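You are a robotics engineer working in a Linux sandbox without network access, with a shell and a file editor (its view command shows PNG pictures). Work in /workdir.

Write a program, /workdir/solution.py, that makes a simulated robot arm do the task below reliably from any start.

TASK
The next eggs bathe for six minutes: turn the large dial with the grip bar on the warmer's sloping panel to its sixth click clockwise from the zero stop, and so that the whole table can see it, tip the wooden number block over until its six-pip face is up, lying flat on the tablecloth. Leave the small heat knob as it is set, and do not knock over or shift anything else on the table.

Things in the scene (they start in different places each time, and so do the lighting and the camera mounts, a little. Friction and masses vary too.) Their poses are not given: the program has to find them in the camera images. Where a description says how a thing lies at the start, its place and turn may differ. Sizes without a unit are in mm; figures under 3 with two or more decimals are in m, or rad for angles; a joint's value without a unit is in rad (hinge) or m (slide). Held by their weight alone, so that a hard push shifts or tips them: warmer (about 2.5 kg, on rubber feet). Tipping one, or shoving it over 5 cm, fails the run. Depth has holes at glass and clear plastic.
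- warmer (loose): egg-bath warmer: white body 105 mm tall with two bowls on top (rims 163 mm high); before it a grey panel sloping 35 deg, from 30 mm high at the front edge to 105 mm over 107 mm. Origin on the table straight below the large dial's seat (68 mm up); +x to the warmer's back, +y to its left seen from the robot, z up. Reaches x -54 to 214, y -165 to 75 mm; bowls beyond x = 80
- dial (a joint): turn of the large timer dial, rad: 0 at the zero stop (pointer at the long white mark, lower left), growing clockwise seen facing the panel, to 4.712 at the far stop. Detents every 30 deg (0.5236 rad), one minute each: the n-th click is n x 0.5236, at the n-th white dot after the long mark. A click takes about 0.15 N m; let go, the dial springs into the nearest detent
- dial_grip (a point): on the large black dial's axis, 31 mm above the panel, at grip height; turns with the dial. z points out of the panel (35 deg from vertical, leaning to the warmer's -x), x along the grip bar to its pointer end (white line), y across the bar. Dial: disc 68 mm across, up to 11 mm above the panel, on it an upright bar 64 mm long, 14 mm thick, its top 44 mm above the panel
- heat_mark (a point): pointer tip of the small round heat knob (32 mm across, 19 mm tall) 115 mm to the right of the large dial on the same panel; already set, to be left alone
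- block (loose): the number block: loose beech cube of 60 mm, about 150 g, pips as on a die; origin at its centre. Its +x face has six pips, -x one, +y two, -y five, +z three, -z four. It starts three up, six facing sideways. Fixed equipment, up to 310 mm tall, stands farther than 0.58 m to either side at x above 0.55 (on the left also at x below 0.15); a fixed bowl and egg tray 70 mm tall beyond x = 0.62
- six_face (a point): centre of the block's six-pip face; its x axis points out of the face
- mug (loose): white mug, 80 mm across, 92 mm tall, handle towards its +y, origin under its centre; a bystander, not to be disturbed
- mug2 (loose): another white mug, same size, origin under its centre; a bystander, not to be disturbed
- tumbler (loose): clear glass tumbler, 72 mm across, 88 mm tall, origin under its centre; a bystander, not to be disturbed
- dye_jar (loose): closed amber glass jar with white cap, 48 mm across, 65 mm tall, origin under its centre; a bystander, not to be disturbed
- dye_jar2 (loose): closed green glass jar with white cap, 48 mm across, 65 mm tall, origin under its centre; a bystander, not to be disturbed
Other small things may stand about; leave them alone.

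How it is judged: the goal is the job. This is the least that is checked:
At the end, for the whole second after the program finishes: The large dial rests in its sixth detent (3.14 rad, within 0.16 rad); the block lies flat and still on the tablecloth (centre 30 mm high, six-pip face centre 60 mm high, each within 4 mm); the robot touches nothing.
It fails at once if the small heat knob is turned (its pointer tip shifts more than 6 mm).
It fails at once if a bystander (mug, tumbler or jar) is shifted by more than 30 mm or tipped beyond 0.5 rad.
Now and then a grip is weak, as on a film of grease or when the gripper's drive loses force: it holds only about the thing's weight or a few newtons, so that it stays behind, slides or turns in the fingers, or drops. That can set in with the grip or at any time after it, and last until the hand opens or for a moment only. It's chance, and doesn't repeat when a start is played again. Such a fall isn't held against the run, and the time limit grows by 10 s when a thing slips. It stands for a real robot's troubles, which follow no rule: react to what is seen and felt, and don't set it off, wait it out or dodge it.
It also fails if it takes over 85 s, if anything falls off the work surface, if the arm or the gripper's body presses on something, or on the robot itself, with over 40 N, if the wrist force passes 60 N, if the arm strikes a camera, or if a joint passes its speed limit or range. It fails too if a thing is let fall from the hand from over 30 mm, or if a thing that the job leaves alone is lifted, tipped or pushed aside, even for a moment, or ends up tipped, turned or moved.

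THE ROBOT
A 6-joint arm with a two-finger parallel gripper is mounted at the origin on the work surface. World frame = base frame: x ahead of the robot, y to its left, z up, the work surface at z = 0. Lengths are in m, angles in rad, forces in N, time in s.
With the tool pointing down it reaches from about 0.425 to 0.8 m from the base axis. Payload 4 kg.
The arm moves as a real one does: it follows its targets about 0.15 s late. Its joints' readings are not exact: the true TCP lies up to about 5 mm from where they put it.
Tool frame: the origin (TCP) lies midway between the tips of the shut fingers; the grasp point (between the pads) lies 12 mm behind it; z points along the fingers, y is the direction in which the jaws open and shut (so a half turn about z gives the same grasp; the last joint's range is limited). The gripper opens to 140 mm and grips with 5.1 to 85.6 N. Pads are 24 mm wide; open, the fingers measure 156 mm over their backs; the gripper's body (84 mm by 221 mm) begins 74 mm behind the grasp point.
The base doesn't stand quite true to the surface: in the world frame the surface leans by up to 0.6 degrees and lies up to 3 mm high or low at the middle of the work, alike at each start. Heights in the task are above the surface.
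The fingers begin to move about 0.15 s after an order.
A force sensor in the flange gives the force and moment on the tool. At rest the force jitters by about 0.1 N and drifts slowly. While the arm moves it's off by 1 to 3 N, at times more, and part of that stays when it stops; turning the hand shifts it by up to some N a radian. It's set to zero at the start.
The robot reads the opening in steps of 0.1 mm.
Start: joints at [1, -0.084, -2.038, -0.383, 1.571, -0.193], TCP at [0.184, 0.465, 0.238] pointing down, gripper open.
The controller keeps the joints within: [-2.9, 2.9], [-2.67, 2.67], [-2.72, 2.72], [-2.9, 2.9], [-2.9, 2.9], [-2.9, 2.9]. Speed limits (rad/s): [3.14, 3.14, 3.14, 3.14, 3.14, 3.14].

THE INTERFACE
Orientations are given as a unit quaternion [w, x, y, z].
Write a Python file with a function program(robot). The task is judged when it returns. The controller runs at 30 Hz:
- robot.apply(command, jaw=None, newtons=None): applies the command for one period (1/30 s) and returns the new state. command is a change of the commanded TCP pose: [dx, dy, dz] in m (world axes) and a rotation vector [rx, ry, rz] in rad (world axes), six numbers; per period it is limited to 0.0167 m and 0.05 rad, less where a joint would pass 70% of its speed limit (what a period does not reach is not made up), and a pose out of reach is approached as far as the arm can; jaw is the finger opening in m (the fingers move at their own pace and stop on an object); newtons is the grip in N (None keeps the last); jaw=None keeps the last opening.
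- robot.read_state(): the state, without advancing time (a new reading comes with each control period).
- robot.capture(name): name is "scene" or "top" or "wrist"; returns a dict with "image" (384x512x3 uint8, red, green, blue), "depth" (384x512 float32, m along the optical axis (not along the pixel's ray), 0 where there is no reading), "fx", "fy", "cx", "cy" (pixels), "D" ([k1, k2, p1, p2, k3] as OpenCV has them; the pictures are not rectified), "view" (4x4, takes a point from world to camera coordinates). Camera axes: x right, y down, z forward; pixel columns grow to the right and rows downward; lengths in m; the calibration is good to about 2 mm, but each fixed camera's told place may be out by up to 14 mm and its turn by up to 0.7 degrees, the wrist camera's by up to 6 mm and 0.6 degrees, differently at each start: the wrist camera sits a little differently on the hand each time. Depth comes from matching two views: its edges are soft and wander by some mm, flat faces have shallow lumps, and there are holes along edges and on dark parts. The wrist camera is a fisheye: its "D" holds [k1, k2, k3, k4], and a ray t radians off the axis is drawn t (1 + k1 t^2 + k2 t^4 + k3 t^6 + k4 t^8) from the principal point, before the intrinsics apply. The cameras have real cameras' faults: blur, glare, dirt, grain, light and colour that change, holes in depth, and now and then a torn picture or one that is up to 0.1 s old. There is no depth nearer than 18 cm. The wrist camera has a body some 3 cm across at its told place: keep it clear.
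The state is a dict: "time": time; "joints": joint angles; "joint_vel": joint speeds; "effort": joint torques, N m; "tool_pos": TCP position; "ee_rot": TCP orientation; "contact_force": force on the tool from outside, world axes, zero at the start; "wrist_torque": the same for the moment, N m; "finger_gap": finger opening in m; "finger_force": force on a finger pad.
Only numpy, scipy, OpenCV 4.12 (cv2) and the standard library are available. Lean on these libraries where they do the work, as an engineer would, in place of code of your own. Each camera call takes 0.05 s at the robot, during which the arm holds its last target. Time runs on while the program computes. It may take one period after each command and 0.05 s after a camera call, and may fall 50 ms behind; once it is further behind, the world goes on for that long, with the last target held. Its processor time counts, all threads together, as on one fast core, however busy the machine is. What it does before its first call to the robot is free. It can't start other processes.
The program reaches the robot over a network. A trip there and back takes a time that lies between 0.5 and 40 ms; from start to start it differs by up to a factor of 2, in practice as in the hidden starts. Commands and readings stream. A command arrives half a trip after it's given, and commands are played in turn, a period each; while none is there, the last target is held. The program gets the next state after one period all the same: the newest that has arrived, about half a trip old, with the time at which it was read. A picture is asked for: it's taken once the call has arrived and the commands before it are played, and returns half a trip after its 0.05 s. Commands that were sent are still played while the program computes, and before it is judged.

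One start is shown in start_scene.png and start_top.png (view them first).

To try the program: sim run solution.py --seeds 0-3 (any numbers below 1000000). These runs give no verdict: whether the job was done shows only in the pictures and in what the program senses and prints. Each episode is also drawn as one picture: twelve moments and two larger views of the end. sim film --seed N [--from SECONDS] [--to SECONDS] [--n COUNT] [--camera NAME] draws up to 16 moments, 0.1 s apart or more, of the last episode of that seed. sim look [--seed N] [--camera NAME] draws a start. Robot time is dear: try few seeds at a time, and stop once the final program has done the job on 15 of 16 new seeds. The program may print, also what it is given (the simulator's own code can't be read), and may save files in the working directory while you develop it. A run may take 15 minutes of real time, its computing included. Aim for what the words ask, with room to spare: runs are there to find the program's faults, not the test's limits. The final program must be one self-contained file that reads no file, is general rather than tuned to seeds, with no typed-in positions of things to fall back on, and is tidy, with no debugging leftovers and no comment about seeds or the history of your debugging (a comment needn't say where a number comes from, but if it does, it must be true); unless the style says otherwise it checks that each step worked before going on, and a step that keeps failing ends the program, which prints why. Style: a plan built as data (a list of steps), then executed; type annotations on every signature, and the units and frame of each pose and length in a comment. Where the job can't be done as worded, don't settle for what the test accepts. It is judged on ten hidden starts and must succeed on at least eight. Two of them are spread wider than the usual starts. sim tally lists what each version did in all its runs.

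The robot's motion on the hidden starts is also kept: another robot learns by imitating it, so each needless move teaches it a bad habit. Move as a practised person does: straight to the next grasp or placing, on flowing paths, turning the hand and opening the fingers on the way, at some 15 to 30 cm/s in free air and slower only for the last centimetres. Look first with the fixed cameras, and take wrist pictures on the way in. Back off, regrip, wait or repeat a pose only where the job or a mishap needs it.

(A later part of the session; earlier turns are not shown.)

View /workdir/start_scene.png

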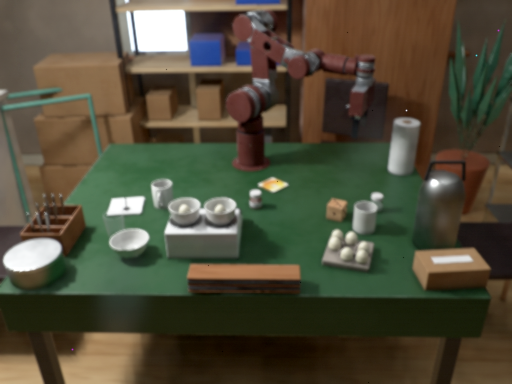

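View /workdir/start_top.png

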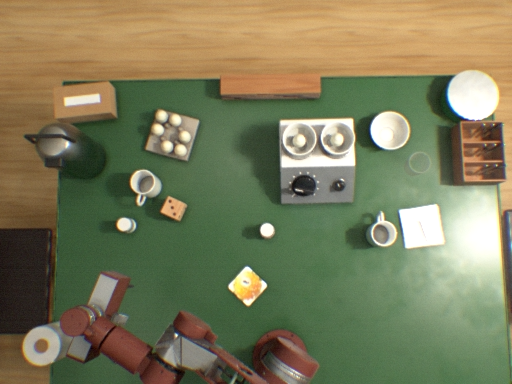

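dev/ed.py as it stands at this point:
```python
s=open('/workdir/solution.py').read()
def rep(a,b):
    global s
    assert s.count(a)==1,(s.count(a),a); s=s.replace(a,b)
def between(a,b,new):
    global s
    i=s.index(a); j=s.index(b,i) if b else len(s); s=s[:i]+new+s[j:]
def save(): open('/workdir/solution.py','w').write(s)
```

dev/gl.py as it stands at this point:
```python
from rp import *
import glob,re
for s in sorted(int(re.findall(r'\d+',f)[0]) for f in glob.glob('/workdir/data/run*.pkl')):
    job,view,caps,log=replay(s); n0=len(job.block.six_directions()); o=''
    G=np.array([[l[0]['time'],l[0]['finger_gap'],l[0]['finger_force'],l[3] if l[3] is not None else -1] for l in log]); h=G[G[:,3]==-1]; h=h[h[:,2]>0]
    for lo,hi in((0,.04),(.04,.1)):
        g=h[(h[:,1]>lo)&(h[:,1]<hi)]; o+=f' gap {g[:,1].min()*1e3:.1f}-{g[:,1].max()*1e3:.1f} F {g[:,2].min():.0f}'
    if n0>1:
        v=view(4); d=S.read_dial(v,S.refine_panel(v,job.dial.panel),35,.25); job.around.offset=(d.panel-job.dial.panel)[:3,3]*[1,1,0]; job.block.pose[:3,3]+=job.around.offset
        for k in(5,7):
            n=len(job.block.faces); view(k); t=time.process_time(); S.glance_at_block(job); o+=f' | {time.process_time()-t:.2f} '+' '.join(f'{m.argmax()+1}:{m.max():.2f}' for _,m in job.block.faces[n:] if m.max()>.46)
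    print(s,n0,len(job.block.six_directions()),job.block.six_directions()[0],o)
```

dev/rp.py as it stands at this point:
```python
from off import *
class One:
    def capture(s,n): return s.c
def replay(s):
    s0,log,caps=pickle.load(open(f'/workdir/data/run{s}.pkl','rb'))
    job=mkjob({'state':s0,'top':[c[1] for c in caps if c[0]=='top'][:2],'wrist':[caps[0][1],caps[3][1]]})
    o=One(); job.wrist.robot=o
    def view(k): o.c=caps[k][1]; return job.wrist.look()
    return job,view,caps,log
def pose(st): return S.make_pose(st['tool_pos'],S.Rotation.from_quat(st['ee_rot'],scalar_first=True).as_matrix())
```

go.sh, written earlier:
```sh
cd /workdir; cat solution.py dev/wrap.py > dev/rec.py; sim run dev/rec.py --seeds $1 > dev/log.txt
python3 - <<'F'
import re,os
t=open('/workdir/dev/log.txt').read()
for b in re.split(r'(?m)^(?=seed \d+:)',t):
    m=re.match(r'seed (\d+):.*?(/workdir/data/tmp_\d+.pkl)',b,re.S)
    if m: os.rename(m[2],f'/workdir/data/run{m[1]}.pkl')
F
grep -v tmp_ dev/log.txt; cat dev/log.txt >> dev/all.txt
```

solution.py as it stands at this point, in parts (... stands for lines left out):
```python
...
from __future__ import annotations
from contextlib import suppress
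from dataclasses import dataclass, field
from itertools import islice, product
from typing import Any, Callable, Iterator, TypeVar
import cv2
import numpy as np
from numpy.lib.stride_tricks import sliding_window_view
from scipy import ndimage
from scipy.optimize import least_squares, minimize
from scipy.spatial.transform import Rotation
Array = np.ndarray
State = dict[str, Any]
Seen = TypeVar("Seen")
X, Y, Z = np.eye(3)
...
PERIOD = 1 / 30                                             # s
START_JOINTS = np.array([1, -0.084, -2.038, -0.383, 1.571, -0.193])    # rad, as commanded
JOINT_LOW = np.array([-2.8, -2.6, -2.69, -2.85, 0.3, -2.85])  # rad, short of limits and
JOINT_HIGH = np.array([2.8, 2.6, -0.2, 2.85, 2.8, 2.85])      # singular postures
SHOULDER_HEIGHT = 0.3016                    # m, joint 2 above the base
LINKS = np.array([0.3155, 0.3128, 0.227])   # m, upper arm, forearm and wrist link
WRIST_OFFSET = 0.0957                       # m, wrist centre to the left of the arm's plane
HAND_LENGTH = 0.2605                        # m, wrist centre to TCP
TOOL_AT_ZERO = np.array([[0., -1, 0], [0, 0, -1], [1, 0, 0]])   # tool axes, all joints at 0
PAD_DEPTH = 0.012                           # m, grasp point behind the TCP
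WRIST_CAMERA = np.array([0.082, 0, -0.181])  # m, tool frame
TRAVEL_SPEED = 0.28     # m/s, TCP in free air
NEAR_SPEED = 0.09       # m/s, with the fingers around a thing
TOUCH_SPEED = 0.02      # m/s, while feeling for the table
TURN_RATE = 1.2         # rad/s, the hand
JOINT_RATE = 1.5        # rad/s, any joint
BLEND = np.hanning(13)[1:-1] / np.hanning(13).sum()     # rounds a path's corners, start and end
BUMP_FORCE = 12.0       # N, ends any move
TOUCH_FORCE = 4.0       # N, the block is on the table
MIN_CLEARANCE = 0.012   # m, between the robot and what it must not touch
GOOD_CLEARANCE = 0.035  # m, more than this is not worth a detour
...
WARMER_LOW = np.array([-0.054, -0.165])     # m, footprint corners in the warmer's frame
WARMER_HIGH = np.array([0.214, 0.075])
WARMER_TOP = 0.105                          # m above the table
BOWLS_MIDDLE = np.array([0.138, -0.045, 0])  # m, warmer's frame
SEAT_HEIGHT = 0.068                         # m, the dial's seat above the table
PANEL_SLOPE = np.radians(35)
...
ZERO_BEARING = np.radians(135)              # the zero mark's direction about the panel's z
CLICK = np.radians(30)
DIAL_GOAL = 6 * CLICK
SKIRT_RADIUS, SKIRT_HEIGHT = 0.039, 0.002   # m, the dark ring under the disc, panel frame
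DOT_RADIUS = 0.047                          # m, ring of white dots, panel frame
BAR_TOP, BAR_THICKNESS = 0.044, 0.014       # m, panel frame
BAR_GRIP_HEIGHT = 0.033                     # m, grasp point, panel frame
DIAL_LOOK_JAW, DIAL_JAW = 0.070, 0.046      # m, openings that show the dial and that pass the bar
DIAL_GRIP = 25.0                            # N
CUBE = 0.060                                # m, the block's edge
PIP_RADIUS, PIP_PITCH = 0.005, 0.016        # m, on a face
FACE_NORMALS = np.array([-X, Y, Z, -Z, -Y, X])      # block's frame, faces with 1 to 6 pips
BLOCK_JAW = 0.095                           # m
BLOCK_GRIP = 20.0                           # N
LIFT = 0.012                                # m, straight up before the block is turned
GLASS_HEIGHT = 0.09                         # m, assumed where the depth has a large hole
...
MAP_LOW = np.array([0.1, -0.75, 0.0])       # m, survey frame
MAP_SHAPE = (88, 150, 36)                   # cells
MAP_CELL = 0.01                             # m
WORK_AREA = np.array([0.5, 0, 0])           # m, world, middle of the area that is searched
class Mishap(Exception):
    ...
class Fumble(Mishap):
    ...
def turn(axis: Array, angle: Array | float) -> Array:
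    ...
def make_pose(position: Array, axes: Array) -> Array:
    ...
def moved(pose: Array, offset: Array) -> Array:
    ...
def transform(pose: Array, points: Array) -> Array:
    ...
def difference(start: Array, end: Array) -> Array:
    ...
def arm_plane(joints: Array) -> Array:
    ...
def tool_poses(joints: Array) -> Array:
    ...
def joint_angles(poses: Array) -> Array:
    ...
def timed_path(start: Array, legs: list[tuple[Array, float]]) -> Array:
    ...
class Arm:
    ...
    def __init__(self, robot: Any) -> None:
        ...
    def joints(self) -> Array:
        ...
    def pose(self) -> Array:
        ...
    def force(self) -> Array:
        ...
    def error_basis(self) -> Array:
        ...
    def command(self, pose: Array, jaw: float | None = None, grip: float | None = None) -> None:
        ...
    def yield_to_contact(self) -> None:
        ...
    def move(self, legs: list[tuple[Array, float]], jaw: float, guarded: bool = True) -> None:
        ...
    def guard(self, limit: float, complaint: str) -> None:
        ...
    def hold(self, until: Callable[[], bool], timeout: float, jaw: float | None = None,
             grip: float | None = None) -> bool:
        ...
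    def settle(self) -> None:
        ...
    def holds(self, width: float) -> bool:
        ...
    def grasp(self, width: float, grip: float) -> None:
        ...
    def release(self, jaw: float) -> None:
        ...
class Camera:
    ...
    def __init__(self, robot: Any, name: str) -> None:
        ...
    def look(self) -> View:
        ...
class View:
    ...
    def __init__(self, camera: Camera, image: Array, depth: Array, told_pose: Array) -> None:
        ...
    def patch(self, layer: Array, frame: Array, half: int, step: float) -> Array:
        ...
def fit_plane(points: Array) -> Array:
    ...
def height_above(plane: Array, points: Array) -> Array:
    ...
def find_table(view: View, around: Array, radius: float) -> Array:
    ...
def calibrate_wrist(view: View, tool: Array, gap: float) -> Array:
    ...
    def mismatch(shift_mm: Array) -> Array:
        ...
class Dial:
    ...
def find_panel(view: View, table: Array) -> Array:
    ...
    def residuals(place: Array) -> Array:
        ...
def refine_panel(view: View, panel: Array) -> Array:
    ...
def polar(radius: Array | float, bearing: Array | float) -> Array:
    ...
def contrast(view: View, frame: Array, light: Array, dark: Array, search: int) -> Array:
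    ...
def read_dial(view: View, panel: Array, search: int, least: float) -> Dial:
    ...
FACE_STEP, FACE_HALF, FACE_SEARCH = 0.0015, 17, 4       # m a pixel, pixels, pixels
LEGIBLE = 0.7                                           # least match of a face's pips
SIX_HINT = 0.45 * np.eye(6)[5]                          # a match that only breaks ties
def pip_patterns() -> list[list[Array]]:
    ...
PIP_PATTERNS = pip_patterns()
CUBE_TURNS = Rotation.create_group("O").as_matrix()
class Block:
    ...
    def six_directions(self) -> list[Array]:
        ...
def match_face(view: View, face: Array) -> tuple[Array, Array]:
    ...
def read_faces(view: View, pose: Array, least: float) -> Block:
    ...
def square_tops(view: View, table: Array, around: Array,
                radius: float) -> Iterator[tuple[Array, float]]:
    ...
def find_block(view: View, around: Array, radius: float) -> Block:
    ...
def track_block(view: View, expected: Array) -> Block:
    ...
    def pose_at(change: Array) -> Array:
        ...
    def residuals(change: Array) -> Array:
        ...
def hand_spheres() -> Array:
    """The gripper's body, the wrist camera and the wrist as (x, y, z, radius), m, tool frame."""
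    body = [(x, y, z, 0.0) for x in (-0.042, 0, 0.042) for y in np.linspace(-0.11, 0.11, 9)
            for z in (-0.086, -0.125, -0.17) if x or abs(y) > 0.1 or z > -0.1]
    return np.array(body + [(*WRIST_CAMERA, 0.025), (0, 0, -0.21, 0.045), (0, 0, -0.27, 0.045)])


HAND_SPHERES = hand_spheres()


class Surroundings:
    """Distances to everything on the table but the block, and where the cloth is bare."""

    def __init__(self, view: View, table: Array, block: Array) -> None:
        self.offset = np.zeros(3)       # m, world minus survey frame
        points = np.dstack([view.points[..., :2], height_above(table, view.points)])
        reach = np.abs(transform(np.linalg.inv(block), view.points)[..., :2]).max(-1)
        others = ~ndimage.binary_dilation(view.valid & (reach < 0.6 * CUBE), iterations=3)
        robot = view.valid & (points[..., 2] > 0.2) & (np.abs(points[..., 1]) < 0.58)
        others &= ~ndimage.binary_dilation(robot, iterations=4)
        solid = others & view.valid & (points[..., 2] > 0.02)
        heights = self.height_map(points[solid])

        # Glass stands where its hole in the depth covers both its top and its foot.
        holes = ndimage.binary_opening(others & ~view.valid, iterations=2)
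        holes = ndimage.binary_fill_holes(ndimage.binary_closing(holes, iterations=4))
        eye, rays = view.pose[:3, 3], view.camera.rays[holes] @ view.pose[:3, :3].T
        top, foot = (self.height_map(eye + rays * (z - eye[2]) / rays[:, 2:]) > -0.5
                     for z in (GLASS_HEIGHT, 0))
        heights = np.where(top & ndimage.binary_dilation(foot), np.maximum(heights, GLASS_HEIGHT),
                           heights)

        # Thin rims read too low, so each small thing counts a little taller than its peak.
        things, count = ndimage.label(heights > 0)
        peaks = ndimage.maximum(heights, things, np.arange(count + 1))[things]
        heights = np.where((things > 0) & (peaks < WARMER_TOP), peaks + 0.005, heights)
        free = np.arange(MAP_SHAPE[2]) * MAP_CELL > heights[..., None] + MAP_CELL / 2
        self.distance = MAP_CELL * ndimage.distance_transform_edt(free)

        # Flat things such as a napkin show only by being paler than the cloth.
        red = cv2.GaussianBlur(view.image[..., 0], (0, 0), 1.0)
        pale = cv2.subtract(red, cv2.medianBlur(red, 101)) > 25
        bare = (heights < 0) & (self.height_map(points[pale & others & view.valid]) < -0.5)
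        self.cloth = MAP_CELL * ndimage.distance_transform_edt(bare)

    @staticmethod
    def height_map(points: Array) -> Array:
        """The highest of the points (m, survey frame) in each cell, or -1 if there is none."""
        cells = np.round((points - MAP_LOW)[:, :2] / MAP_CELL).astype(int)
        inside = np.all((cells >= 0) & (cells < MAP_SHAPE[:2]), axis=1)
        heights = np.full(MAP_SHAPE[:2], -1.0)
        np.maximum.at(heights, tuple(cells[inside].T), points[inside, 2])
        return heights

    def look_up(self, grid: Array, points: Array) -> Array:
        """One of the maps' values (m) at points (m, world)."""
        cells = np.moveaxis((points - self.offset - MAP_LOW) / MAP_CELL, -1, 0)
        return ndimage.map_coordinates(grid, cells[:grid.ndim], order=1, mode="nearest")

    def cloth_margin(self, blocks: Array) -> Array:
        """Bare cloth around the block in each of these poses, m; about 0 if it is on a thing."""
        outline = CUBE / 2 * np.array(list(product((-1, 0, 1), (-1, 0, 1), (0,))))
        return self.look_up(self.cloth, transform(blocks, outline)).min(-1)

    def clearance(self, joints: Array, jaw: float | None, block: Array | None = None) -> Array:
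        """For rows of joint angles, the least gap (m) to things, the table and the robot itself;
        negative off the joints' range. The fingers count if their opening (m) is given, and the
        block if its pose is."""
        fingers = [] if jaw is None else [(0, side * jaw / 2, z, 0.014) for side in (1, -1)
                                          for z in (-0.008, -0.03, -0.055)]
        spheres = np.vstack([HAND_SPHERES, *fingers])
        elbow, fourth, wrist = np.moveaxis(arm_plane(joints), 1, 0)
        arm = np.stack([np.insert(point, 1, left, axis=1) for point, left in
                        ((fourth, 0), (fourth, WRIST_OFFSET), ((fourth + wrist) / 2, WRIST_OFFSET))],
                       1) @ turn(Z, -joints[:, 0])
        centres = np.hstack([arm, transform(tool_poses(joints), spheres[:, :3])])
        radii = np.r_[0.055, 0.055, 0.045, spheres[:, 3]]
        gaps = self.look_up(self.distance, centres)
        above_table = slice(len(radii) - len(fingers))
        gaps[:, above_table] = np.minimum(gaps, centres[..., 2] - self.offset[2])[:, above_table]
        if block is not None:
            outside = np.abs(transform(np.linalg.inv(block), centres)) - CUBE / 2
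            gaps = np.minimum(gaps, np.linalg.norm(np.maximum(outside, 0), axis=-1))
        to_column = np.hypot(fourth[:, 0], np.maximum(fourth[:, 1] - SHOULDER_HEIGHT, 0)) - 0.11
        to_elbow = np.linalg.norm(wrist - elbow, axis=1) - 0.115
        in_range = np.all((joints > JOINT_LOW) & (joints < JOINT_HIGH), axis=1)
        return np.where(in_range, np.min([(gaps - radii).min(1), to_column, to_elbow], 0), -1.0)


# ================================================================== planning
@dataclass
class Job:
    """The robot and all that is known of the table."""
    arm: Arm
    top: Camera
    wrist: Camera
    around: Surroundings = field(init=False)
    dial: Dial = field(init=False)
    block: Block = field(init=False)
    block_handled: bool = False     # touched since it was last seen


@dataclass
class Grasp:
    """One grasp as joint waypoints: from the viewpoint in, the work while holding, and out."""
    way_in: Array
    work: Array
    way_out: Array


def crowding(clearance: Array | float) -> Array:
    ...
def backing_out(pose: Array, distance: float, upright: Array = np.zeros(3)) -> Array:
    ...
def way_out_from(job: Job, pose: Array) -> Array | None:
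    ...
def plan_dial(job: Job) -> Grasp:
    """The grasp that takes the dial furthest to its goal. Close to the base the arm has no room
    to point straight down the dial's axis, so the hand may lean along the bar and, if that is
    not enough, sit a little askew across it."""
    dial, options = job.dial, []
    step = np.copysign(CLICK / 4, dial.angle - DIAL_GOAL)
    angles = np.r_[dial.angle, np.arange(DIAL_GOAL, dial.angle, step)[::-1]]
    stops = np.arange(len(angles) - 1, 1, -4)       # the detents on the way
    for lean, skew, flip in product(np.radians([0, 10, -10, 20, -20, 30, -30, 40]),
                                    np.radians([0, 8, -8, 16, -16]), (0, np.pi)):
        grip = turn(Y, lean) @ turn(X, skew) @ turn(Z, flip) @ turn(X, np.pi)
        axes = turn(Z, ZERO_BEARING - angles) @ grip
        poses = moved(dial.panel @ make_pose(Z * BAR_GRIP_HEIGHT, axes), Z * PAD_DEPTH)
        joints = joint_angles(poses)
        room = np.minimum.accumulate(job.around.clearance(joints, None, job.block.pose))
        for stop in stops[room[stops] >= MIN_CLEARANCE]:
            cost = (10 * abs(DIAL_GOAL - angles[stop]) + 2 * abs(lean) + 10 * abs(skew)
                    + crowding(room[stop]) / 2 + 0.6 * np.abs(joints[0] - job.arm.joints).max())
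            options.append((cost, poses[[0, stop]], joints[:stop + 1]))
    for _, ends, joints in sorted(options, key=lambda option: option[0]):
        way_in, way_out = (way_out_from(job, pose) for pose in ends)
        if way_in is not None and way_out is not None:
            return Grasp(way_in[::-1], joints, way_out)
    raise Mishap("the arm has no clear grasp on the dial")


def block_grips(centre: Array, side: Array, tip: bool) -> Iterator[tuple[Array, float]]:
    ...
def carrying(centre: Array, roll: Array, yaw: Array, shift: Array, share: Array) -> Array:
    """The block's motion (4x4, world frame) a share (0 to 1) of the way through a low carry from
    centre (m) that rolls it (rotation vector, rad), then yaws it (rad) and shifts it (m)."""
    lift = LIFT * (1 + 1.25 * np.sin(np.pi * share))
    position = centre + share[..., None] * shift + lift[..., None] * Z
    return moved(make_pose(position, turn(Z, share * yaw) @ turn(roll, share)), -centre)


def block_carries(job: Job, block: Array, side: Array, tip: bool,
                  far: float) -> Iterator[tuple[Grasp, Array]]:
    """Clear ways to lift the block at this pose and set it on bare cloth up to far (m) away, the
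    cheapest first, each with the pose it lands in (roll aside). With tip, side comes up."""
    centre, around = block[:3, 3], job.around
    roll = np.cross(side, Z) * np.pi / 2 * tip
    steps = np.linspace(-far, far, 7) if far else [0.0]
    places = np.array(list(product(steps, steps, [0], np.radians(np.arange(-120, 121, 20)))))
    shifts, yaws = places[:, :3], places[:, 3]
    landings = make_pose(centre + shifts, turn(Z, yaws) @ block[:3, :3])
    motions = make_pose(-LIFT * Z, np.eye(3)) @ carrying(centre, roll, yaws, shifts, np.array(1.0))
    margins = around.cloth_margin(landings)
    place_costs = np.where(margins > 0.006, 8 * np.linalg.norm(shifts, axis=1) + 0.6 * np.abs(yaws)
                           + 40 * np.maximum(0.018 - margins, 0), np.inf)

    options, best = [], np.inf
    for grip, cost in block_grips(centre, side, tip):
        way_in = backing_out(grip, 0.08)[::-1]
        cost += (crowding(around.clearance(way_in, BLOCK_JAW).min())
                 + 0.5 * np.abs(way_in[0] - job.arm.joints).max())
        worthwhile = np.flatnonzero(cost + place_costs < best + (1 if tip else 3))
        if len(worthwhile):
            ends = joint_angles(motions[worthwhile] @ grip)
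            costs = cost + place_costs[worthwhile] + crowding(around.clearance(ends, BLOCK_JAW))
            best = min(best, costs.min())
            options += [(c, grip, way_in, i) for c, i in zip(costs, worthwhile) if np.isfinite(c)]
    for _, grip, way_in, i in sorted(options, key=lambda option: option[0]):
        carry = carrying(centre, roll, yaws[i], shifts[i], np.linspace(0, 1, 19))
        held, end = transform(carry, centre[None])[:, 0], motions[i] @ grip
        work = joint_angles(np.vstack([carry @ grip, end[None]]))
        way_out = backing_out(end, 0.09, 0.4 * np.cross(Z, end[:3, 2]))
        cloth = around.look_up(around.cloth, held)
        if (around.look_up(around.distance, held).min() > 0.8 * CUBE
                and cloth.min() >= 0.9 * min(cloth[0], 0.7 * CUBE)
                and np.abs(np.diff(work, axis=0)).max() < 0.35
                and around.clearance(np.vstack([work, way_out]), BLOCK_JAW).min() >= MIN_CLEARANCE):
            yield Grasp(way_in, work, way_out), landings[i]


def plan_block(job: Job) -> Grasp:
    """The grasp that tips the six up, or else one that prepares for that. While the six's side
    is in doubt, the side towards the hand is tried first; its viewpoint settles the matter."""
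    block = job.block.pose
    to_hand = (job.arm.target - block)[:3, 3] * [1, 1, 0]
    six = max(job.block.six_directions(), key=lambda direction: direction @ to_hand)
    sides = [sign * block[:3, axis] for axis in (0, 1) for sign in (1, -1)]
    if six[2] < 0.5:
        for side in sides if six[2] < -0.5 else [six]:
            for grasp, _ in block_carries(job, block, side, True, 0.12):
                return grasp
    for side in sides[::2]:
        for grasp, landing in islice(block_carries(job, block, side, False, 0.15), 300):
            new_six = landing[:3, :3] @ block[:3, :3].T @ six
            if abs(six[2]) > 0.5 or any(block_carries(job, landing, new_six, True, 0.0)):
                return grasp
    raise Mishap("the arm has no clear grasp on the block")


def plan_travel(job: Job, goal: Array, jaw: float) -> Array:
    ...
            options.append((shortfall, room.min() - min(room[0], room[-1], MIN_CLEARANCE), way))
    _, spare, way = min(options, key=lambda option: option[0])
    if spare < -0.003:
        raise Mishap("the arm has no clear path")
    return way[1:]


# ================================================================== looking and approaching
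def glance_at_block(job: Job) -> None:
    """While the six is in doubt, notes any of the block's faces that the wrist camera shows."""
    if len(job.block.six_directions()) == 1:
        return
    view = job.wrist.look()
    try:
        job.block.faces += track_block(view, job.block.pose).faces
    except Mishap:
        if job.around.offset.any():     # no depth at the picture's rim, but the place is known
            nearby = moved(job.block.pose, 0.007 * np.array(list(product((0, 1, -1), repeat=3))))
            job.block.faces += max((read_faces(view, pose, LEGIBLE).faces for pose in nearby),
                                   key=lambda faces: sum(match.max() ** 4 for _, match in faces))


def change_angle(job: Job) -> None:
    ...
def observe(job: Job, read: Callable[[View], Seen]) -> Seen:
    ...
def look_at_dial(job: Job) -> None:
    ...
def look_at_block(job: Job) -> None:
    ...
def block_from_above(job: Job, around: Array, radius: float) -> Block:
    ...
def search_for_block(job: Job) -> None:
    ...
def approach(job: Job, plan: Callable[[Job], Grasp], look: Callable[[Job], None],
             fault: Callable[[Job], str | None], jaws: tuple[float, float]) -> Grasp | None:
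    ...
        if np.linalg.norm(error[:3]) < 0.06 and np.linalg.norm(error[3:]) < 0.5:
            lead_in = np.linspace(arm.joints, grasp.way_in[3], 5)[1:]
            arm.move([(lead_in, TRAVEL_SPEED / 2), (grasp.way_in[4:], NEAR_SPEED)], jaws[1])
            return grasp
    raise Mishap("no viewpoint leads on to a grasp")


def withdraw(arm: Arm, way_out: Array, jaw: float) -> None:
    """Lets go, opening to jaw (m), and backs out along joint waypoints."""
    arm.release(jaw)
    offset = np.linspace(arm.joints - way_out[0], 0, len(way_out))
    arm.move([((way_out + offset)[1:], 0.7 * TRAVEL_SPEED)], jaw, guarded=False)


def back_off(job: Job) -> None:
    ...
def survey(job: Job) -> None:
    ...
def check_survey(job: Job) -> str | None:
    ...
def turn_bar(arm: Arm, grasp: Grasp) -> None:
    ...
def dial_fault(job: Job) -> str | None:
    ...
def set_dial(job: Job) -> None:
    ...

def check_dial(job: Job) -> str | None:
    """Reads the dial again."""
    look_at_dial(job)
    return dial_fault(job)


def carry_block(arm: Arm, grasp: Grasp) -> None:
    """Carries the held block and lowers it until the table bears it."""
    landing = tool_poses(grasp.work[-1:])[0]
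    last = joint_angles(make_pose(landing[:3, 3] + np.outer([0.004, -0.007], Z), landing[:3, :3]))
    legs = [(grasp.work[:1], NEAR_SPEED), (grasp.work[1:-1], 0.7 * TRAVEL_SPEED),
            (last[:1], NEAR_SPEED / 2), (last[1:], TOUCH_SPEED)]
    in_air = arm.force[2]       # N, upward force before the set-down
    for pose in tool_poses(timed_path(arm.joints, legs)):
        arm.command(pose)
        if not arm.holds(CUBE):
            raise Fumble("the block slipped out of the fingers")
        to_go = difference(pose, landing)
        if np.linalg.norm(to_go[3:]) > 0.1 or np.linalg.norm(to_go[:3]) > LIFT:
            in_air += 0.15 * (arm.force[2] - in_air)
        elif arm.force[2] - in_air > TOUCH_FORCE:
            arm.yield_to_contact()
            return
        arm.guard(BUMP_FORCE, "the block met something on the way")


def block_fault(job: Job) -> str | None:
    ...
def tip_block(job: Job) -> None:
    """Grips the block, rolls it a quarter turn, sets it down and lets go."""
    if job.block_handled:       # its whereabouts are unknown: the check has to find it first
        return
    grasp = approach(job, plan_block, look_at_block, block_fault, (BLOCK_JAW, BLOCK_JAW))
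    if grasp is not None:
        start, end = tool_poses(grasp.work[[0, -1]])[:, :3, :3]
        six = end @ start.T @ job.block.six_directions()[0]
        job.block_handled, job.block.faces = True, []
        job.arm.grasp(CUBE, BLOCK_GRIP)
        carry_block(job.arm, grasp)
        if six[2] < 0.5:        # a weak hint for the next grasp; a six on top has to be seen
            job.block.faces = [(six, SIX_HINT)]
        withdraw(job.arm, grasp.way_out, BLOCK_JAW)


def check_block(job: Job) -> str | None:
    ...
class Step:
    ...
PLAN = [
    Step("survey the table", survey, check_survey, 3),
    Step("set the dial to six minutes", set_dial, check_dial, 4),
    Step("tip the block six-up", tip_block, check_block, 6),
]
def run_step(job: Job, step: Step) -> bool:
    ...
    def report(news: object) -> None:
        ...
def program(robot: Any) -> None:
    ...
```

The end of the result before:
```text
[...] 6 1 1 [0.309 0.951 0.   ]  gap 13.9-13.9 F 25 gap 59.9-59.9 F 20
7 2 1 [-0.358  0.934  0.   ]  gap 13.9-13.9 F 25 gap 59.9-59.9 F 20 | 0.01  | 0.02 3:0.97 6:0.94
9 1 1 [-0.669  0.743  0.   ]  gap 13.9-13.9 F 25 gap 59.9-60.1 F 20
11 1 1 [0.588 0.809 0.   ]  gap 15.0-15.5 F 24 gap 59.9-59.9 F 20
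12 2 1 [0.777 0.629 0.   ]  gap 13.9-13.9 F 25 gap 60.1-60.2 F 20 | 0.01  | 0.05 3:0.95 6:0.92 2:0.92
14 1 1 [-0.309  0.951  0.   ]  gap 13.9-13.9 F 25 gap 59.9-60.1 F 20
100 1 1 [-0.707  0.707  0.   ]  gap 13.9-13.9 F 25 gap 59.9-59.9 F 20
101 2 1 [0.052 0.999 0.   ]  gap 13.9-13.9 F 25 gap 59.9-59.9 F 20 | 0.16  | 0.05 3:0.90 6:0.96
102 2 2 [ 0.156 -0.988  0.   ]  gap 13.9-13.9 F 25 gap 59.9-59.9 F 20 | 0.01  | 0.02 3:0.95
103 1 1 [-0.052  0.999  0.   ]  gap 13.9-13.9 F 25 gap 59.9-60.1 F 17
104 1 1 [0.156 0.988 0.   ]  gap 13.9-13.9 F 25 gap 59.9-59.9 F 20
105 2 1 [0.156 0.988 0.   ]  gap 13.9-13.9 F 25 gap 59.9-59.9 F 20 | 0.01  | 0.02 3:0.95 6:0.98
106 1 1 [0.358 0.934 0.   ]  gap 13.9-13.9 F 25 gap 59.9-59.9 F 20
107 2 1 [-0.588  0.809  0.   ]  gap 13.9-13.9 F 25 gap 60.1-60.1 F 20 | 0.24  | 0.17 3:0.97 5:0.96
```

```bash
cd /workdir; cat > dev/e6.py <<'E'
from ed import *
rep("""            nearby = moved(job.block.pose, 0.007 * np.array(list(product((0, 1, -1), repeat=3))))
""","""            shifts = 0.007 * np.array(list(product((0, 1, -1), (0, 1, -1), (0,))))     # m
            nearby = moved(job.block.pose, shifts)
""")
save()
E
(cd dev; python3 e6.py); python3 dev/gl.py | grep "^10[157]"
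cp dev/wrap.py dev/wrap0.py
inj(){ cp dev/wrap0.py dev/wrap.py; cat >> dev/wrap.py <<E
_D,_B=$1,$2
_apply=_Rec.apply; _n={'d':0,'b':0}
def _inj(s,c,jaw=None,newtons=None):
    import sys; f=sys._getframe(2).f_code.co_name
    if f=='turn_bar':
        _n['d']+=1
        if _D[0]<=_n['d']<=_D[1]: jaw=_D[2]
        elif _n['d']==_D[1]+1: jaw=0.0
    if f=='carry_block':
        _n['b']+=1
        if _B[0]<=_n['b']<=_B[1]: jaw=_B[2]
        elif _n['b']==_B[1]+1: jaw=0.0
    return _apply(s,c,jaw,newtons)
_Rec.apply=_inj
E
bash dev/go.sh $3 | grep -v "too little\|calibrate\|printed\|drawn\|survey the table: done"; }
inj "(20,60,.034)" "(22,34,.064)" 2; inj "(999,999,0)" "(1,16,.062)" 8;  inj "(5,25,.04)" "(32,42,.066)" 13; cp dev/wrap0.py dev/wrap.py
```

```text
101 2 1 [0.052 0.999 0.   ]  gap 13.9-13.9 F 25 gap 59.9-59.9 F 20 | 0.06  | 0.05 3:0.90 6:0.96
105 2 1 [0.156 0.988 0.   ]  gap 13.9-13.9 F 25 gap 59.9-59.9 F 20 | 0.00  | 0.02 3:0.95 6:0.98
107 2 1 [-0.588  0.809  0.   ]  gap 13.9-13.9 F 25 gap 60.1-60.1 F 20 | 0.09  | 0.07 3:0.96 5:0.94
seed 2: ran (21.77 s, 0.1 s of it while the program computed)
  peaks (forces smoothed over 0.04 s; joint_speed as a share of its limit): {'wrist_N': 18.31, 'joint_speed': 0.46}
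        0.0 2 read_dial [0.5905 0.0736 0.0785] n [-0.5643  0.1025  0.8192] click 2.02
        0.0 2 find_block [ 0.4491 -0.3274  0.0396] yaw 66 3:0.97 6:0.45 6:0.45
        0.0 3 plan_dial tilt [35. 35.] q6 [-1.14  0.95] to [0.5787 0.0758]
        3.0 4 read_dial [0.579  0.071  0.0721] n [-0.5671  0.0958  0.818 ] click 2.03
        3.0 5 plan_dial tilt [35. 35.] q6 [-1.15  0.93] to [0.5671 0.073 ]
        7.7 6 read_dial [0.5783 0.0715 0.0715] n [-0.5617  0.0978  0.8216] click 5.99
        find_block MISHAP the block is not in sight
    7.7 s, set the dial to six minutes: done
        7.7 7 plan_block tilt [45. 45.] q6 [1.46 0.73] to [ 0.441  -0.3222]
        9.8 8 find_block [ 0.4381 -0.3301  0.032 ] yaw 66 3:0.94 6:0.45 6:0.45 6:0.92
        9.8 8 plan_block tilt [45. 45.] q6 [1.46 0.73] to [ 0.4416 -0.3224]
    12.9 s, tip the block six-up: the block met something on the way
        13.9 9 find_block [ 0.4456 -0.3112  0.0335] yaw 69 3:0.95 6:0.45 6:0.45 1:0.95
    13.9 s, tip the block six-up: the six is not up
        13.9 9 plan_block tilt [45. 45.] q6 [1.43 0.71] to [ 0.4486 -0.3033]
        15.8 10 find_block [ 0.447  -0.3077  0.0322] yaw 69 3:0.94 6:0.45 6:0.45 6:0.91
        15.8 10 plan_block tilt [45. 45.] q6 [1.44 0.72] to [ 0.4501 -0.2998]
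        20.4 11 find_block [ 0.447  -0.3074  0.0334] yaw 69 6:0.98 3:0.97 6:0.45 6:0.45
    20.4 s, tip the block six-up: done
1 run
seed 8: ran (15.9 s, 0.17 s of it while the program computed)
  peaks (forces smoothed over 0.04 s; joint_speed as a share of its limit): {'wrist_N': 13.45, 'joint_speed': 0.48}
        0.0 2 read_dial [0.61   0.0263 0.075 ] n [-0.5674 -0.0842  0.8192] click 2.08
        0.0 2 find_block [0.4133 0.3174 0.0404] yaw 81 3:0.95 6:0.45 6:0.45
        0.0 3 find_block [0.412  0.3279 0.0368] yaw 81 3:0.99 6:0.45 6:0.45 6:0.90 2:0.94
        0.0 3 plan_dial tilt [35. 35.] q6 [-1.56  0.49] to [0.5981 0.0246]
        3.3 4 read_dial [0.6113 0.0349 0.0724] n [-0.5723 -0.093   0.8147] click 2.02
        3.3 4 plan_dial tilt [35. 35.] q6 [-1.59  0.49] to [0.5993 0.033 ]
        7.9 5 read_dial [0.6107 0.0359 0.0716] n [-0.5632 -0.0887  0.8216] click 6.00
    7.9 s, set the dial to six minutes: done
        7.9 5 plan_block tilt [35. 55.] q6 [2.49 1.96] to [0.4161 0.3357]
        10.2 6 find_block [0.4118 0.3296 0.0347] yaw 81 3:0.98 6:0.45 6:0.45 6:0.85
        10.2 6 plan_block tilt [35. 55.] q6 [2.5  1.98] to [0.4133 0.3393]
    13.5 s, tip the block six-up: the block met something on the way
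        14.6 7 find_block [0.4279 0.3471 0.0364] yaw 75 6:0.95 3:0.97 6:0.45 6:0.45
    14.6 s, tip the block six-up: done
1 run
seed 13: ran (16.61 s, 0.17 s of it while the program computed)
  peaks (forces smoothed over 0.04 s; joint_speed as a share of its limit): {'wrist_N': 9.61, 'joint_speed': 0.52}
        0.0 2 read_dial [ 0.6087 -0.0128  0.0763] n [-0.5343  0.2087  0.8192] click 0.96
        0.0 2 find_block [ 0.4087 -0.3461  0.0366] yaw 36 3:0.95 6:0.45 6:0.45
        0.0 3 plan_dial tilt [35. 35.] q6 [-1.64  1.  ] to [ 0.5975 -0.0084]
        3.3 4 read_dial [ 0.5953 -0.0209  0.0726] n [-0.5373  0.1938  0.8208] click 1.01
        3.3 5 plan_dial tilt [35. 35.] q6 [-1.66  0.95] to [ 0.584  -0.0168]
        8.4 6 read_dial [ 0.5952 -0.0214  0.0725] n [-0.5348  0.2081  0.819 ] click 5.99
        8.4 7 find_block [ 0.3976 -0.3553  0.0358] yaw 33 3:0.94 6:0.45 6:0.45 6:0.94 2:0.94
    8.4 s, set the dial to six minutes: done
        8.4 7 plan_block tilt [25. 65.] q6 [-1.32 -2.35] to [ 0.4041 -0.3479]
        11.0 8 find_block [ 0.3977 -0.3573  0.0342] yaw 36 3:0.96 6:0.45 6:0.45 6:0.93
        11.0 8 plan_block tilt [25. 65.] q6 [-1.33 -2.35] to [ 0.4065 -0.3509]
        15.3 9 find_block [ 0.3841 -0.3673  0.0345] yaw 36 6:0.96 3:0.94 6:0.45 6:0.45
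    15.3 s, tip the block six-up: done
1 run
```

```bash
cd /workdir; cat >> dev/wrap.py <<'E'
_apply=_Rec.apply; _n={'d':0,'lie':True}
def _inj(s,c,jaw=None,newtons=None):
    import sys; f=sys._getframe(2).f_code.co_name
    if f=='turn_bar' and _n['d']>=0:
        _n['d']+=1
        if _n['d']>30: jaw=.045
    if f=='release' or sys._getframe(3).f_code.co_name=='release': _n['d']=-1
    if f=='carry_block': _n['lie']=False
    return _apply(s,c,jaw,newtons)
_Rec.apply=_inj
_sd=Block.six_directions
Block.six_directions=lambda b:[-d for d in _sd(b)] if _n['lie'] else _sd(b)
E
bash dev/go.sh 3 | grep -v "too little\|calibrate\|printed\|drawn\|survey the table: done"; cp dev/wrap0.py dev/wrap.py
cat > dev/mc.py <<'E'
from rp import *
import collections
rng=np.random.default_rng(int(sys.argv[1])); C=collections.Counter(); tm=0
for s in range(16):
    job=mkjob(load(s)); A=job.around; B0=job.block.pose.copy(); P0=job.dial.panel.copy()
    g=S.plan_dial(job); T=S.tool_poses(g.way_out)[-1]
    n=0
    while n<14:
        p=np.array([rng.uniform(.27,.6),rng.uniform(-.52,.52),.03])
        if not .42<np.hypot(*p[:2])<.76 or A.look_up(A.distance,p[None])[0]<.075 or A.look_up(A.cloth,p[None])[0]<.055: continue
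        n+=1; job.arm.target=T; job.block=S.Block(S.make_pose(p,S.turn(S.Z,rng.uniform(0,6.3))),[]); job.block.faces=[(job.block.pose[:3,0],np.eye(6)[5])]
        t=time.process_time()
        try:
            g=S.plan_block(job); S.plan_travel(job,g.way_in[0],.095); P=S.tool_poses(g.work[[0,-1]]); C['tip' if abs((P[1,:3,:3]@P[0,:3,:3].T)[2,2])<.5 else 'shift']+=1
        except S.Mishap as e: C['fail']+=1; print(s,p,job.block.pose[:2,0],A.look_up(A.distance,p[None]),e)
        tm=max(tm,time.process_time()-t)
    for r in(.42,.44,.47,.68):
      for k in(0,1,2,3):
        A.offset=np.zeros(3); A.offset[0]=np.sqrt(r*r-P0[1,3]**2)-P0[0,3]; P=P0.copy(); P[:3,3]+=A.offset; job.block.pose=B0.copy(); job.block.pose[:3,3]+=A.offset; job.dial=S.Dial(P,k*S.CLICK+.01); job.arm.target=S.tool_poses(S.START_JOINTS[None])[0]; n=0
        try:
            while abs(job.dial.angle-S.DIAL_GOAL)>.05:
                g=S.plan_dial(job); S.plan_travel(job,g.way_in[0],.07); W=S.tool_poses(g.work)[:,:3,:3]; job.dial.angle-=(S.Rotation.from_matrix(W[1:]@W[:-1].transpose(0,2,1)).as_rotvec()@P[:3,2]).sum(); job.arm.target=S.tool_poses(g.way_out)[-1]; n+=1
            C[f'dial{r}:{n}']+=1
        except S.Mishap as e: C[f'dial{r}:X']+=1; print(s,r,k,n,e)
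print(sorted(C.items()),tm)
E
python3 dev/mc.py 0
```

```text
seed 3: ran (35.42 s, 0.12 s of it while the program computed)
  peaks (forces smoothed over 0.04 s; joint_speed as a share of its limit): {'wrist_N': 8.72, 'joint_speed': 0.5}
        0.0 2 read_dial [0.497  0.0793 0.0751] n [-0.5735 -0.0064  0.8192] click 2.06
        0.0 2 find_block [ 0.4096 -0.4505  0.0406] yaw 60 3:0.95 6:0.45 6:0.45
        0.0 3 plan_dial tilt [35. 35.] q6 [-1.33  0.73] to [0.485  0.0792]
        2.7 4 read_dial [0.4991 0.0928 0.0728] n [-0.5717 -0.0143  0.8203] click 2.05
        2.7 5 plan_dial tilt [35. 35.] q6 [-1.32  0.75] to [0.4871 0.0925]
        8.3 6 read_dial [0.5001 0.0936 0.0729] n [-0.5754 -0.0186  0.8177] click 4.03
        8.3 7 find_block [ 0.4163 -0.4338  0.0295] yaw 60 3:0.92 6:0.45 6:0.45 6:0.96
    8.3 s, set the dial to six minutes: the dial stands at click 4.0
        8.3 7 plan_dial tilt [35. 35.] q6 [-0.29  0.74] to [0.488  0.0932]
        9.6 8 read_dial [0.4998 0.0931 0.0727] n [-0.5695 -0.0174  0.8218] click 4.01
        9.6 8 plan_dial tilt [35. 35.] q6 [-0.3   0.74] to [0.4878 0.0927]
        13.9 9 read_dial [0.4999 0.0934 0.0727] n [-0.5746 -0.0178  0.8182] click 5.99
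    13.9 s, set the dial to six minutes: done
        13.9 9 plan_block tilt [45. 45.] q6 [0.71 1.34] to [ 0.4075 -0.4444]
        17.2 10 find_block [ 0.4108 -0.442   0.0336] yaw 60 3:0.96 6:0.45 6:0.45 1:0.92
        17.2 10 plan_block tilt [45. 45.] q6 [0.71 1.33] to [ 0.4066 -0.4493]
        22.0 11 find_block [ 0.4121 -0.4437  0.033 ] yaw 57 1:0.97
    22.0 s, tip the block six-up: the six is not up
        22.0 11 plan_block tilt [35. 55.] q6 [1.36 0.62] to [ 0.4174 -0.4355]
        22.8 12 find_block [ 0.4121 -0.443   0.0328] yaw 63 1:0.97 3:0.64
        22.8 12 plan_block tilt [35. 55.] q6 [1.23 0.54] to [ 0.4166 -0.4342]
        27.4 13 find_block [ 0.4101 -0.4416  0.0336] yaw 63 3:0.97 6:0.45 6:0.45 1:0.97
    27.4 s, tip the block six-up: the six is not up
        27.4 13 plan_block tilt [35. 55.] q6 [1.23 0.54] to [ 0.4146 -0.4328]
        29.2 14 find_block [ 0.4116 -0.4393  0.0328] yaw 63 3:0.96 6:0.45 6:0.45 6:0.85
        29.2 14 plan_block tilt [35. 55.] q6 [1.24 0.54] to [ 0.4161 -0.4305]
        34.1 15 find_block [ 0.4113 -0.4388  0.0337] yaw 63 6:0.96 3:0.96 6:0.45 6:0.45
    34.1 s, tip the block six-up: done
1 run
0 0.42 0 0 the arm has no clear grasp on the dial
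3 [0.526 0.344 0.03 ] [-0.064  0.998] [0.094] the arm has no clear grasp on the block
3 [0.513 0.307 0.03 ] [-0.844 -0.536] [0.084] the arm has no clear grasp on the block
3 0.42 0 0 the arm has no clear grasp on the dial
5 [ 0.577 -0.271  0.03 ] [-0.134  0.991] [0.09] the arm has no clear grasp on the block
5 [ 0.451 -0.215  0.03 ] [-0.965  0.262] [0.077] the arm has no clear grasp on the block
5 0.42 0 0 the arm has no clear grasp on the dial
6 [ 0.523 -0.18   0.03 ] [ 0.632 -0.775] [0.102] the arm has no clear path
8 0.42 0 1 the arm has no clear grasp on the dial
8 0.42 1 0 the arm has no clear grasp on the dial
9 0.42 0 0 the arm has no clear grasp on the dial
10 0.42 0 0 the arm has no clear grasp on the dial
15 0.42 0 0 the arm has no clear grasp on the dial
[('dial0.42:1', 36), ('dial0.42:2', 19), ('dial0.42:3', 1), ('dial0.42:X', 8), ('dial0.44:1', 42), ('dial0.44:2', 22), ('dial0.47:1', 54), ('dial0.47:2', 10), ('dial0.68:1', 64), ('fail', 5), ('shift', 33), ('tip', 186)] 9.648075765
```

```bash
cd /workdir; cat > dev/f.py <<'E'
from rp import *
for s,p,n in[(3,(.526,.344),(-.064,.998)),(3,(.513,.307),(-.844,-.536)),(5,(.577,-.271),(-.134,.991)),(5,(.451,-.215),(-.965,.262)),(6,(.523,-.18),(.632,-.775))]:
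    job=mkjob(load(s)); job.arm.target=S.tool_poses(S.plan_dial(job).way_out)[-1]
    job.block=S.Block(S.make_pose(np.r_[p,.03],S.turn(S.Z,np.arctan2(n[1],n[0]))),[]); job.block.faces=[(job.block.pose[:3,0],np.eye(6)[5])]
    B=job.block.pose
    for ax in(0,1):
        print(s,ax,[int(1e3*job.around.clearance(S.backing_out(g,.08),.095).min()) for g,c in S.block_grips(B[:3,3],B[:3,ax],False)],len(list(S.block_carries(job,B,B[:3,ax],False,.15))))
    t=time.process_time()
    try: g=S.plan_block(job); print(g.way_in[0],job.arm.joints); S.plan_travel(job,g.way_in[0],.095); print('ok',time.process_time()-t)
    except S.Mishap as e: print(e,time.process_time()-t)
E
python3 dev/f.py
```

```text
3 0 [14, 14, 5, 5, 9, 9, 29, 29, 12, 12, 23, 23] 547
3 1 [23, 23, 14, 14, -1000, 0, 34, 34, 23, 23, -1000, 10] 440
the arm has no clear grasp on the block 9.208508705
3 0 [-1000, 16, -1000, 0, -1000, 41, -1000, 30, -1000, 10, -1000, 42] 320
3 1 [13, 13, 25, 25, 1, 1, 28, 28, 35, 35, 10, 10] 524
the arm has no clear grasp on the block 8.851611166000001
5 0 [16, 16, 25, 25, 6, 6, 30, 30, 30, 30, 12, 12] 485
5 1 [4, 4, 3, 3, 0, 0, 18, 18, 15, 15, 5, 5] 283
the arm has no clear grasp on the block 8.863279066
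5 0 [13, 14, 0, 0, -1000, 10, 20, 20, 10, 10, -1000, 18] 427
5 1 [35, 35, 9, 9, 31, 31, 43, 43, 14, 14, 40, 40] 472
the arm has no clear grasp on the block 8.614268347999996
6 0 [6, 6, 19, 19, 0, 0, 11, 11, 19, 19, 0, 0] 386
6 1 [22, 22, -11, 0, 39, 39, 33, 33, -2, 7, 47, 47] 929
[-0.619  1.088 -0.573  0.677  1.759  0.191] [ 0.17   0.7   -2.594 -2.291  1.333  1.139]
the arm has no clear path 0.04176847899999814
```

```bash
cd /workdir; cat > dev/e7.py <<'E'
from ed import *
between("def block_carries","    options, best = [], np.inf",'''def tipping_cost(job: Job, six: Array, motions: Array) -> Array:
    """How cramped it would be to tip the side six (world direction) up, for each of the motions
    (4x4, world frame) that the block might be given first."""
    centre = job.block.pose[:3, 3]
    tipped = moved(make_pose(centre, turn(np.cross(six, Z), np.pi / 2)), -centre)
    costs = []
    for grip, cost in islice(block_grips(centre, six, True), 4):
        poses = motions[:, None] @ [moved(grip, -0.08 * Z), grip, tipped @ grip]
        room = job.around.clearance(joint_angles(poses.reshape(-1, 4, 4)), BLOCK_JAW)
        costs.append(cost + 2 * crowding(room.reshape(-1, 3).min(1)))
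    return np.minimum(np.min(costs, 0), 10)


def plan_carry(job: Job, side: Array, tip: bool, six: Array | None = None) -> Grasp | None:
    """The cheapest clear way to grip the block across a side (world direction) and set it on
    bare cloth. With tip, that side comes up; with six, the place suits tipping that side next."""
    block, around = job.block.pose, job.around
    centre, roll = block[:3, 3], np.cross(side, Z) * np.pi / 2 * tip
    steps = np.arange(-3, 4) * (0.04 if tip else 0.06)      # m
    places = np.array(list(product(steps, steps, [0], np.radians(np.arange(-120, 121, 20)))))
    shifts, yaws = places[:, :3], places[:, 3]
    motions = make_pose(-LIFT * Z, np.eye(3)) @ carrying(centre, roll, yaws, shifts, np.array(1.0))
    margins = around.cloth_margin(make_pose(centre + shifts, turn(Z, yaws) @ block[:3, :3]))
    place_costs = np.where(margins > 0.006, 8 * np.linalg.norm(shifts, axis=1) + 0.6 * np.abs(yaws)
                           + 40 * np.maximum(0.018 - margins, 0), np.inf)
    if six is not None:
        place_costs += tipping_cost(job, six, motions)

''')
rep("best + (1 if tip else 3))","best + 1.5)")
rep("            yield Grasp(way_in, work, way_out), landings[i]\n","            return Grasp(way_in, work, way_out, cost)\n    return None\n")
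rep("    for _, grip, way_in, i in sorted","    for cost, grip, way_in, i in sorted")
rep("    way_out: Array\n","    way_out: Array\n    cost: float\n")
rep("for _, ends, joints in","for cost, ends, joints in")
rep("joints, way_out)","joints, way_out, cost)")
between("    if six[2] < 0.5:\n        for side in sides if","# ================================================================== looking",'''    sideways = abs(six[2]) < 0.5
    tips = [(six, True)] if sideways else [(side, True) for side in sides if six[2] < 0]
    shifts = [(side, False, six if sideways else None) for side in sides[::2]]
    for choices in (tips, shifts):
        grasps = [grasp for choice in choices if (grasp := plan_carry(job, *choice))]
        if grasps:
            return min(grasps, key=lambda grasp: grasp.cost)
    raise Mishap("the arm has no clear grasp on the block")


def arched_paths(direct: Array) -> Iterator[Array]:
    """A path of joint waypoints, then ever higher arches over it with the same ends."""
    yield direct
    bulge = np.abs(np.sin(np.linspace(0, np.pi, len(direct))))
    for height, shape in product((0.04, 0.08, 0.13, 0.2), (bulge, np.sqrt(bulge))):     # m
        for outward in (0, 1):
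            poses = tool_poses(direct)
            poses[:, 2, 3] += height * shape
            poses[:, :2, 3] *= 1 + outward * height * bulge[:, None]
            yield joint_angles(poses)
        yield direct - np.outer(2 * height * shape, np.eye(6)[1])      # by the shoulder alone


def plan_travel(job: Job, goal: Array, jaw: float) -> Array:
    """Joint waypoints to the goal joints, arching over whatever is in the way."""
    share, options = np.linspace(0, 1, 30), []
    for way in arched_paths(np.linspace(job.arm.joints, goal, len(share))):
        room = job.around.clearance(way, jaw, job.block.pose)
        from_ends = np.minimum(room[0] + 0.2 * share, room[-1] + 0.2 * (1 - share))
        shortfall = (np.minimum(GOOD_CLEARANCE, from_ends) - room).max()
        if shortfall < 0.005:
            return way[1:]
        if room.min() > min(room[0], room[-1], MIN_CLEARANCE) - 0.003:
            options.append((shortfall, way))
    if not options:
        raise Mishap("the arm has no clear path")
    return min(options, key=lambda option: option[0])[1][1:]


''')
save()
E
(cd dev; python3 e7.py); sed -i 's/,len(list(S.block_carries.*$/)/' dev/f.py; python3 dev/f.py | grep -v "^\[\|^. "; python3 dev/mc.py 0 | grep -v dial$ & python3 dev/mc.py 1 | grep -v dial$ &  python3 dev/mc.py 2 | grep -v dial$; wait; python3 dev/plan.py
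```

```text
ok 0.15604339
ok 0.13730528899999994
ok 0.14863558199999982
ok 0.13390450399999976
ok 0.05011709799999986
[('dial0.42:1', 36), ('dial0.42:2', 19), ('dial0.42:3', 1), ('dial0.42:X', 8), ('dial0.44:1', 42), ('dial0.44:2', 22), ('dial0.47:1', 54), ('dial0.47:2', 10), ('dial0.68:1', 64), ('shift', 37), ('tip', 187)] 0.17556629299999926
[('dial0.42:1', 36), ('dial0.42:2', 19), ('dial0.42:3', 1), ('dial0.42:X', 8), ('dial0.44:1', 42), ('dial0.44:2', 22), ('dial0.47:1', 54), ('dial0.47:2', 10), ('dial0.68:1', 64), ('shift', 31), ('tip', 193)] 0.17982689699999987
[('dial0.42:1', 36), ('dial0.42:2', 19), ('dial0.42:3', 1), ('dial0.42:X', 8), ('dial0.44:1', 42), ('dial0.44:2', 22), ('dial0.47:1', 54), ('dial0.47:2', 10), ('dial0.68:1', 64), ('shift', 35), ('tip', 189)] 0.17923670699999938
0 * 0.04 102 tilt [35. 55.] z 0.030 q6 [0.568 0.679] shift 0.000 clr 0.027 dur 2.0 travel 1.9s zmax 0.21 clr 0.025
0       0.13 -78 tilt [0. 0.] z 0.030 q6 [2.095 2.369] shift 0.060 clr 0.057 dur 0.8 travel 2.1s zmax 0.18 clr 0.033
1 * 0.03 75 tilt [45. 45.] z 0.030 q6 [1.385 0.657] shift 0.000 clr 0.053 dur 1.7 travel 1.6s zmax 0.14 clr 0.024
2 * 0.03 66 tilt [45. 45.] z 0.030 q6 [1.473 0.749] shift 0.000 clr 0.053 dur 1.7 travel 1.8s zmax 0.16 clr 0.024
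3 * 0.03 60 tilt [45. 45.] z 0.030 q6 [1.316 0.701] shift 0.000 clr 0.053 dur 1.7 travel 2.2s zmax 0.16 clr 0.024
4 * 0.03 39 tilt [45. 45.] z 0.030 q6 [2.136 1.136] shift 0.000 clr 0.036 dur 1.7 travel 2.0s zmax 0.18 clr 0.024
4       0.15 129 tilt [0. 0.] z 0.030 q6 [1.646 0.249] shift 0.000 clr 0.063 dur 1.6 travel 1.6s zmax 0.15 clr 0.035
5 * 0.04 54 tilt [35. 55.] z 0.030 q6 [2.767 2.061] shift 0.000 clr 0.030 dur 2.0 travel 2.3s zmax 0.17 clr 0.025
6 * 0.06 72 tilt [45. 45.] z 0.030 q6 [-0.567 -0.913] shift 0.120 clr 0.021 dur 2.0 travel 2.8s zmax 0.17 clr 0.024
6       0.13 -108 tilt [0. 0.] z 0.030 q6 [0.581 0.058] shift 0.085 clr 0.061 dur 1.0 travel 1.2s zmax 0.14 clr 0.032
7 * 0.02 111 tilt [35. 55.] z 0.030 q6 [0.294 0.486] shift 0.000 clr 0.028 dur 2.1 travel 1.8s zmax 0.16 clr 0.025
7       0.13 -69 tilt [0. 0.] z 0.030 q6 [1.845 2.52 ] shift 0.085 clr 0.057 dur 1.0 travel 2.1s zmax 0.15 clr 0.035
8 * 0.04 81 tilt [35. 55.] z 0.030 q6 [-0.656 -1.213] shift 0.000 clr 0.037 dur 1.8 travel 2.4s zmax 0.20 clr 0.025
9 * 0.03 132 tilt [35. 55.] z 0.045 q6 [1.449 0.616] shift 0.030 clr 0.017 dur 1.8 travel 1.8s zmax 0.14 clr 0.028
10 * 0.15 123 tilt [ 0. nan] z 0.030 q6 [1.482 2.529] shift 0.000 clr 0.104 dur 1.3 travel 2.0s zmax 0.14 clr 0.035
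11 * 0.04 54 tilt [25. 65.] z 0.030 q6 [-0.374 -1.614] shift 0.000 clr 0.023 dur 2.0 travel 2.3s zmax 0.19 clr 0.029
12 * 0.13 39 tilt [0. 0.] z 0.030 q6 [0.148 0.155] shift 0.085 clr 0.026 dur 0.9 travel 2.6s zmax 0.21 clr 0.035
12       0.13 -51 tilt [0. 0.] z 0.030 q6 [ 0.148 -0.703] shift 0.120 clr 0.026 dur 1.0 travel 2.6s zmax 0.21 clr 0.035
13 * 0.04 36 tilt [25. 65.] z 0.030 q6 [-1.295 -2.309] shift 0.000 clr 0.022 dur 1.8 travel 2.2s zmax 0.17 clr 0.029
14 * 0.03 108 tilt [35. 55.] z 0.045 q6 [2.094 1.987] shift 0.030 clr 0.015 dur 1.8 travel 2.3s zmax 0.17 clr 0.024
15 * 0.05 87 tilt [45. 45.] z 0.030 q6 [2.457 1.928] shift 0.080 clr 0.032 dur 1.7 travel 2.2s zmax 0.17 clr 0.024
/workdir/dev/plan.py:3: RuntimeWarning: invalid value encountered in arccos
  P=S.tool_poses(g.work[[0,-1]]); return f"tilt {np.degrees(np.arccos(-P[:,2,2])).round()} z {S.moved(P[0],-S.Z*.012)[2,3]-.012:.3f} q6 {g.work[[0,-1],5]} shift {np.linalg.norm((S.moved(P[1],-S.Z*.012)-S.moved(P[0],-S.Z*.012))[:2,3]):.3f} clr {job.around.clearance(np.vstack([g.way_in,g.work,g.way_out]),jaw).min():.3f} dur {len(S.timed_path(g.work[0],[(g.work[1:],.2)]))/30:.1f}"
```

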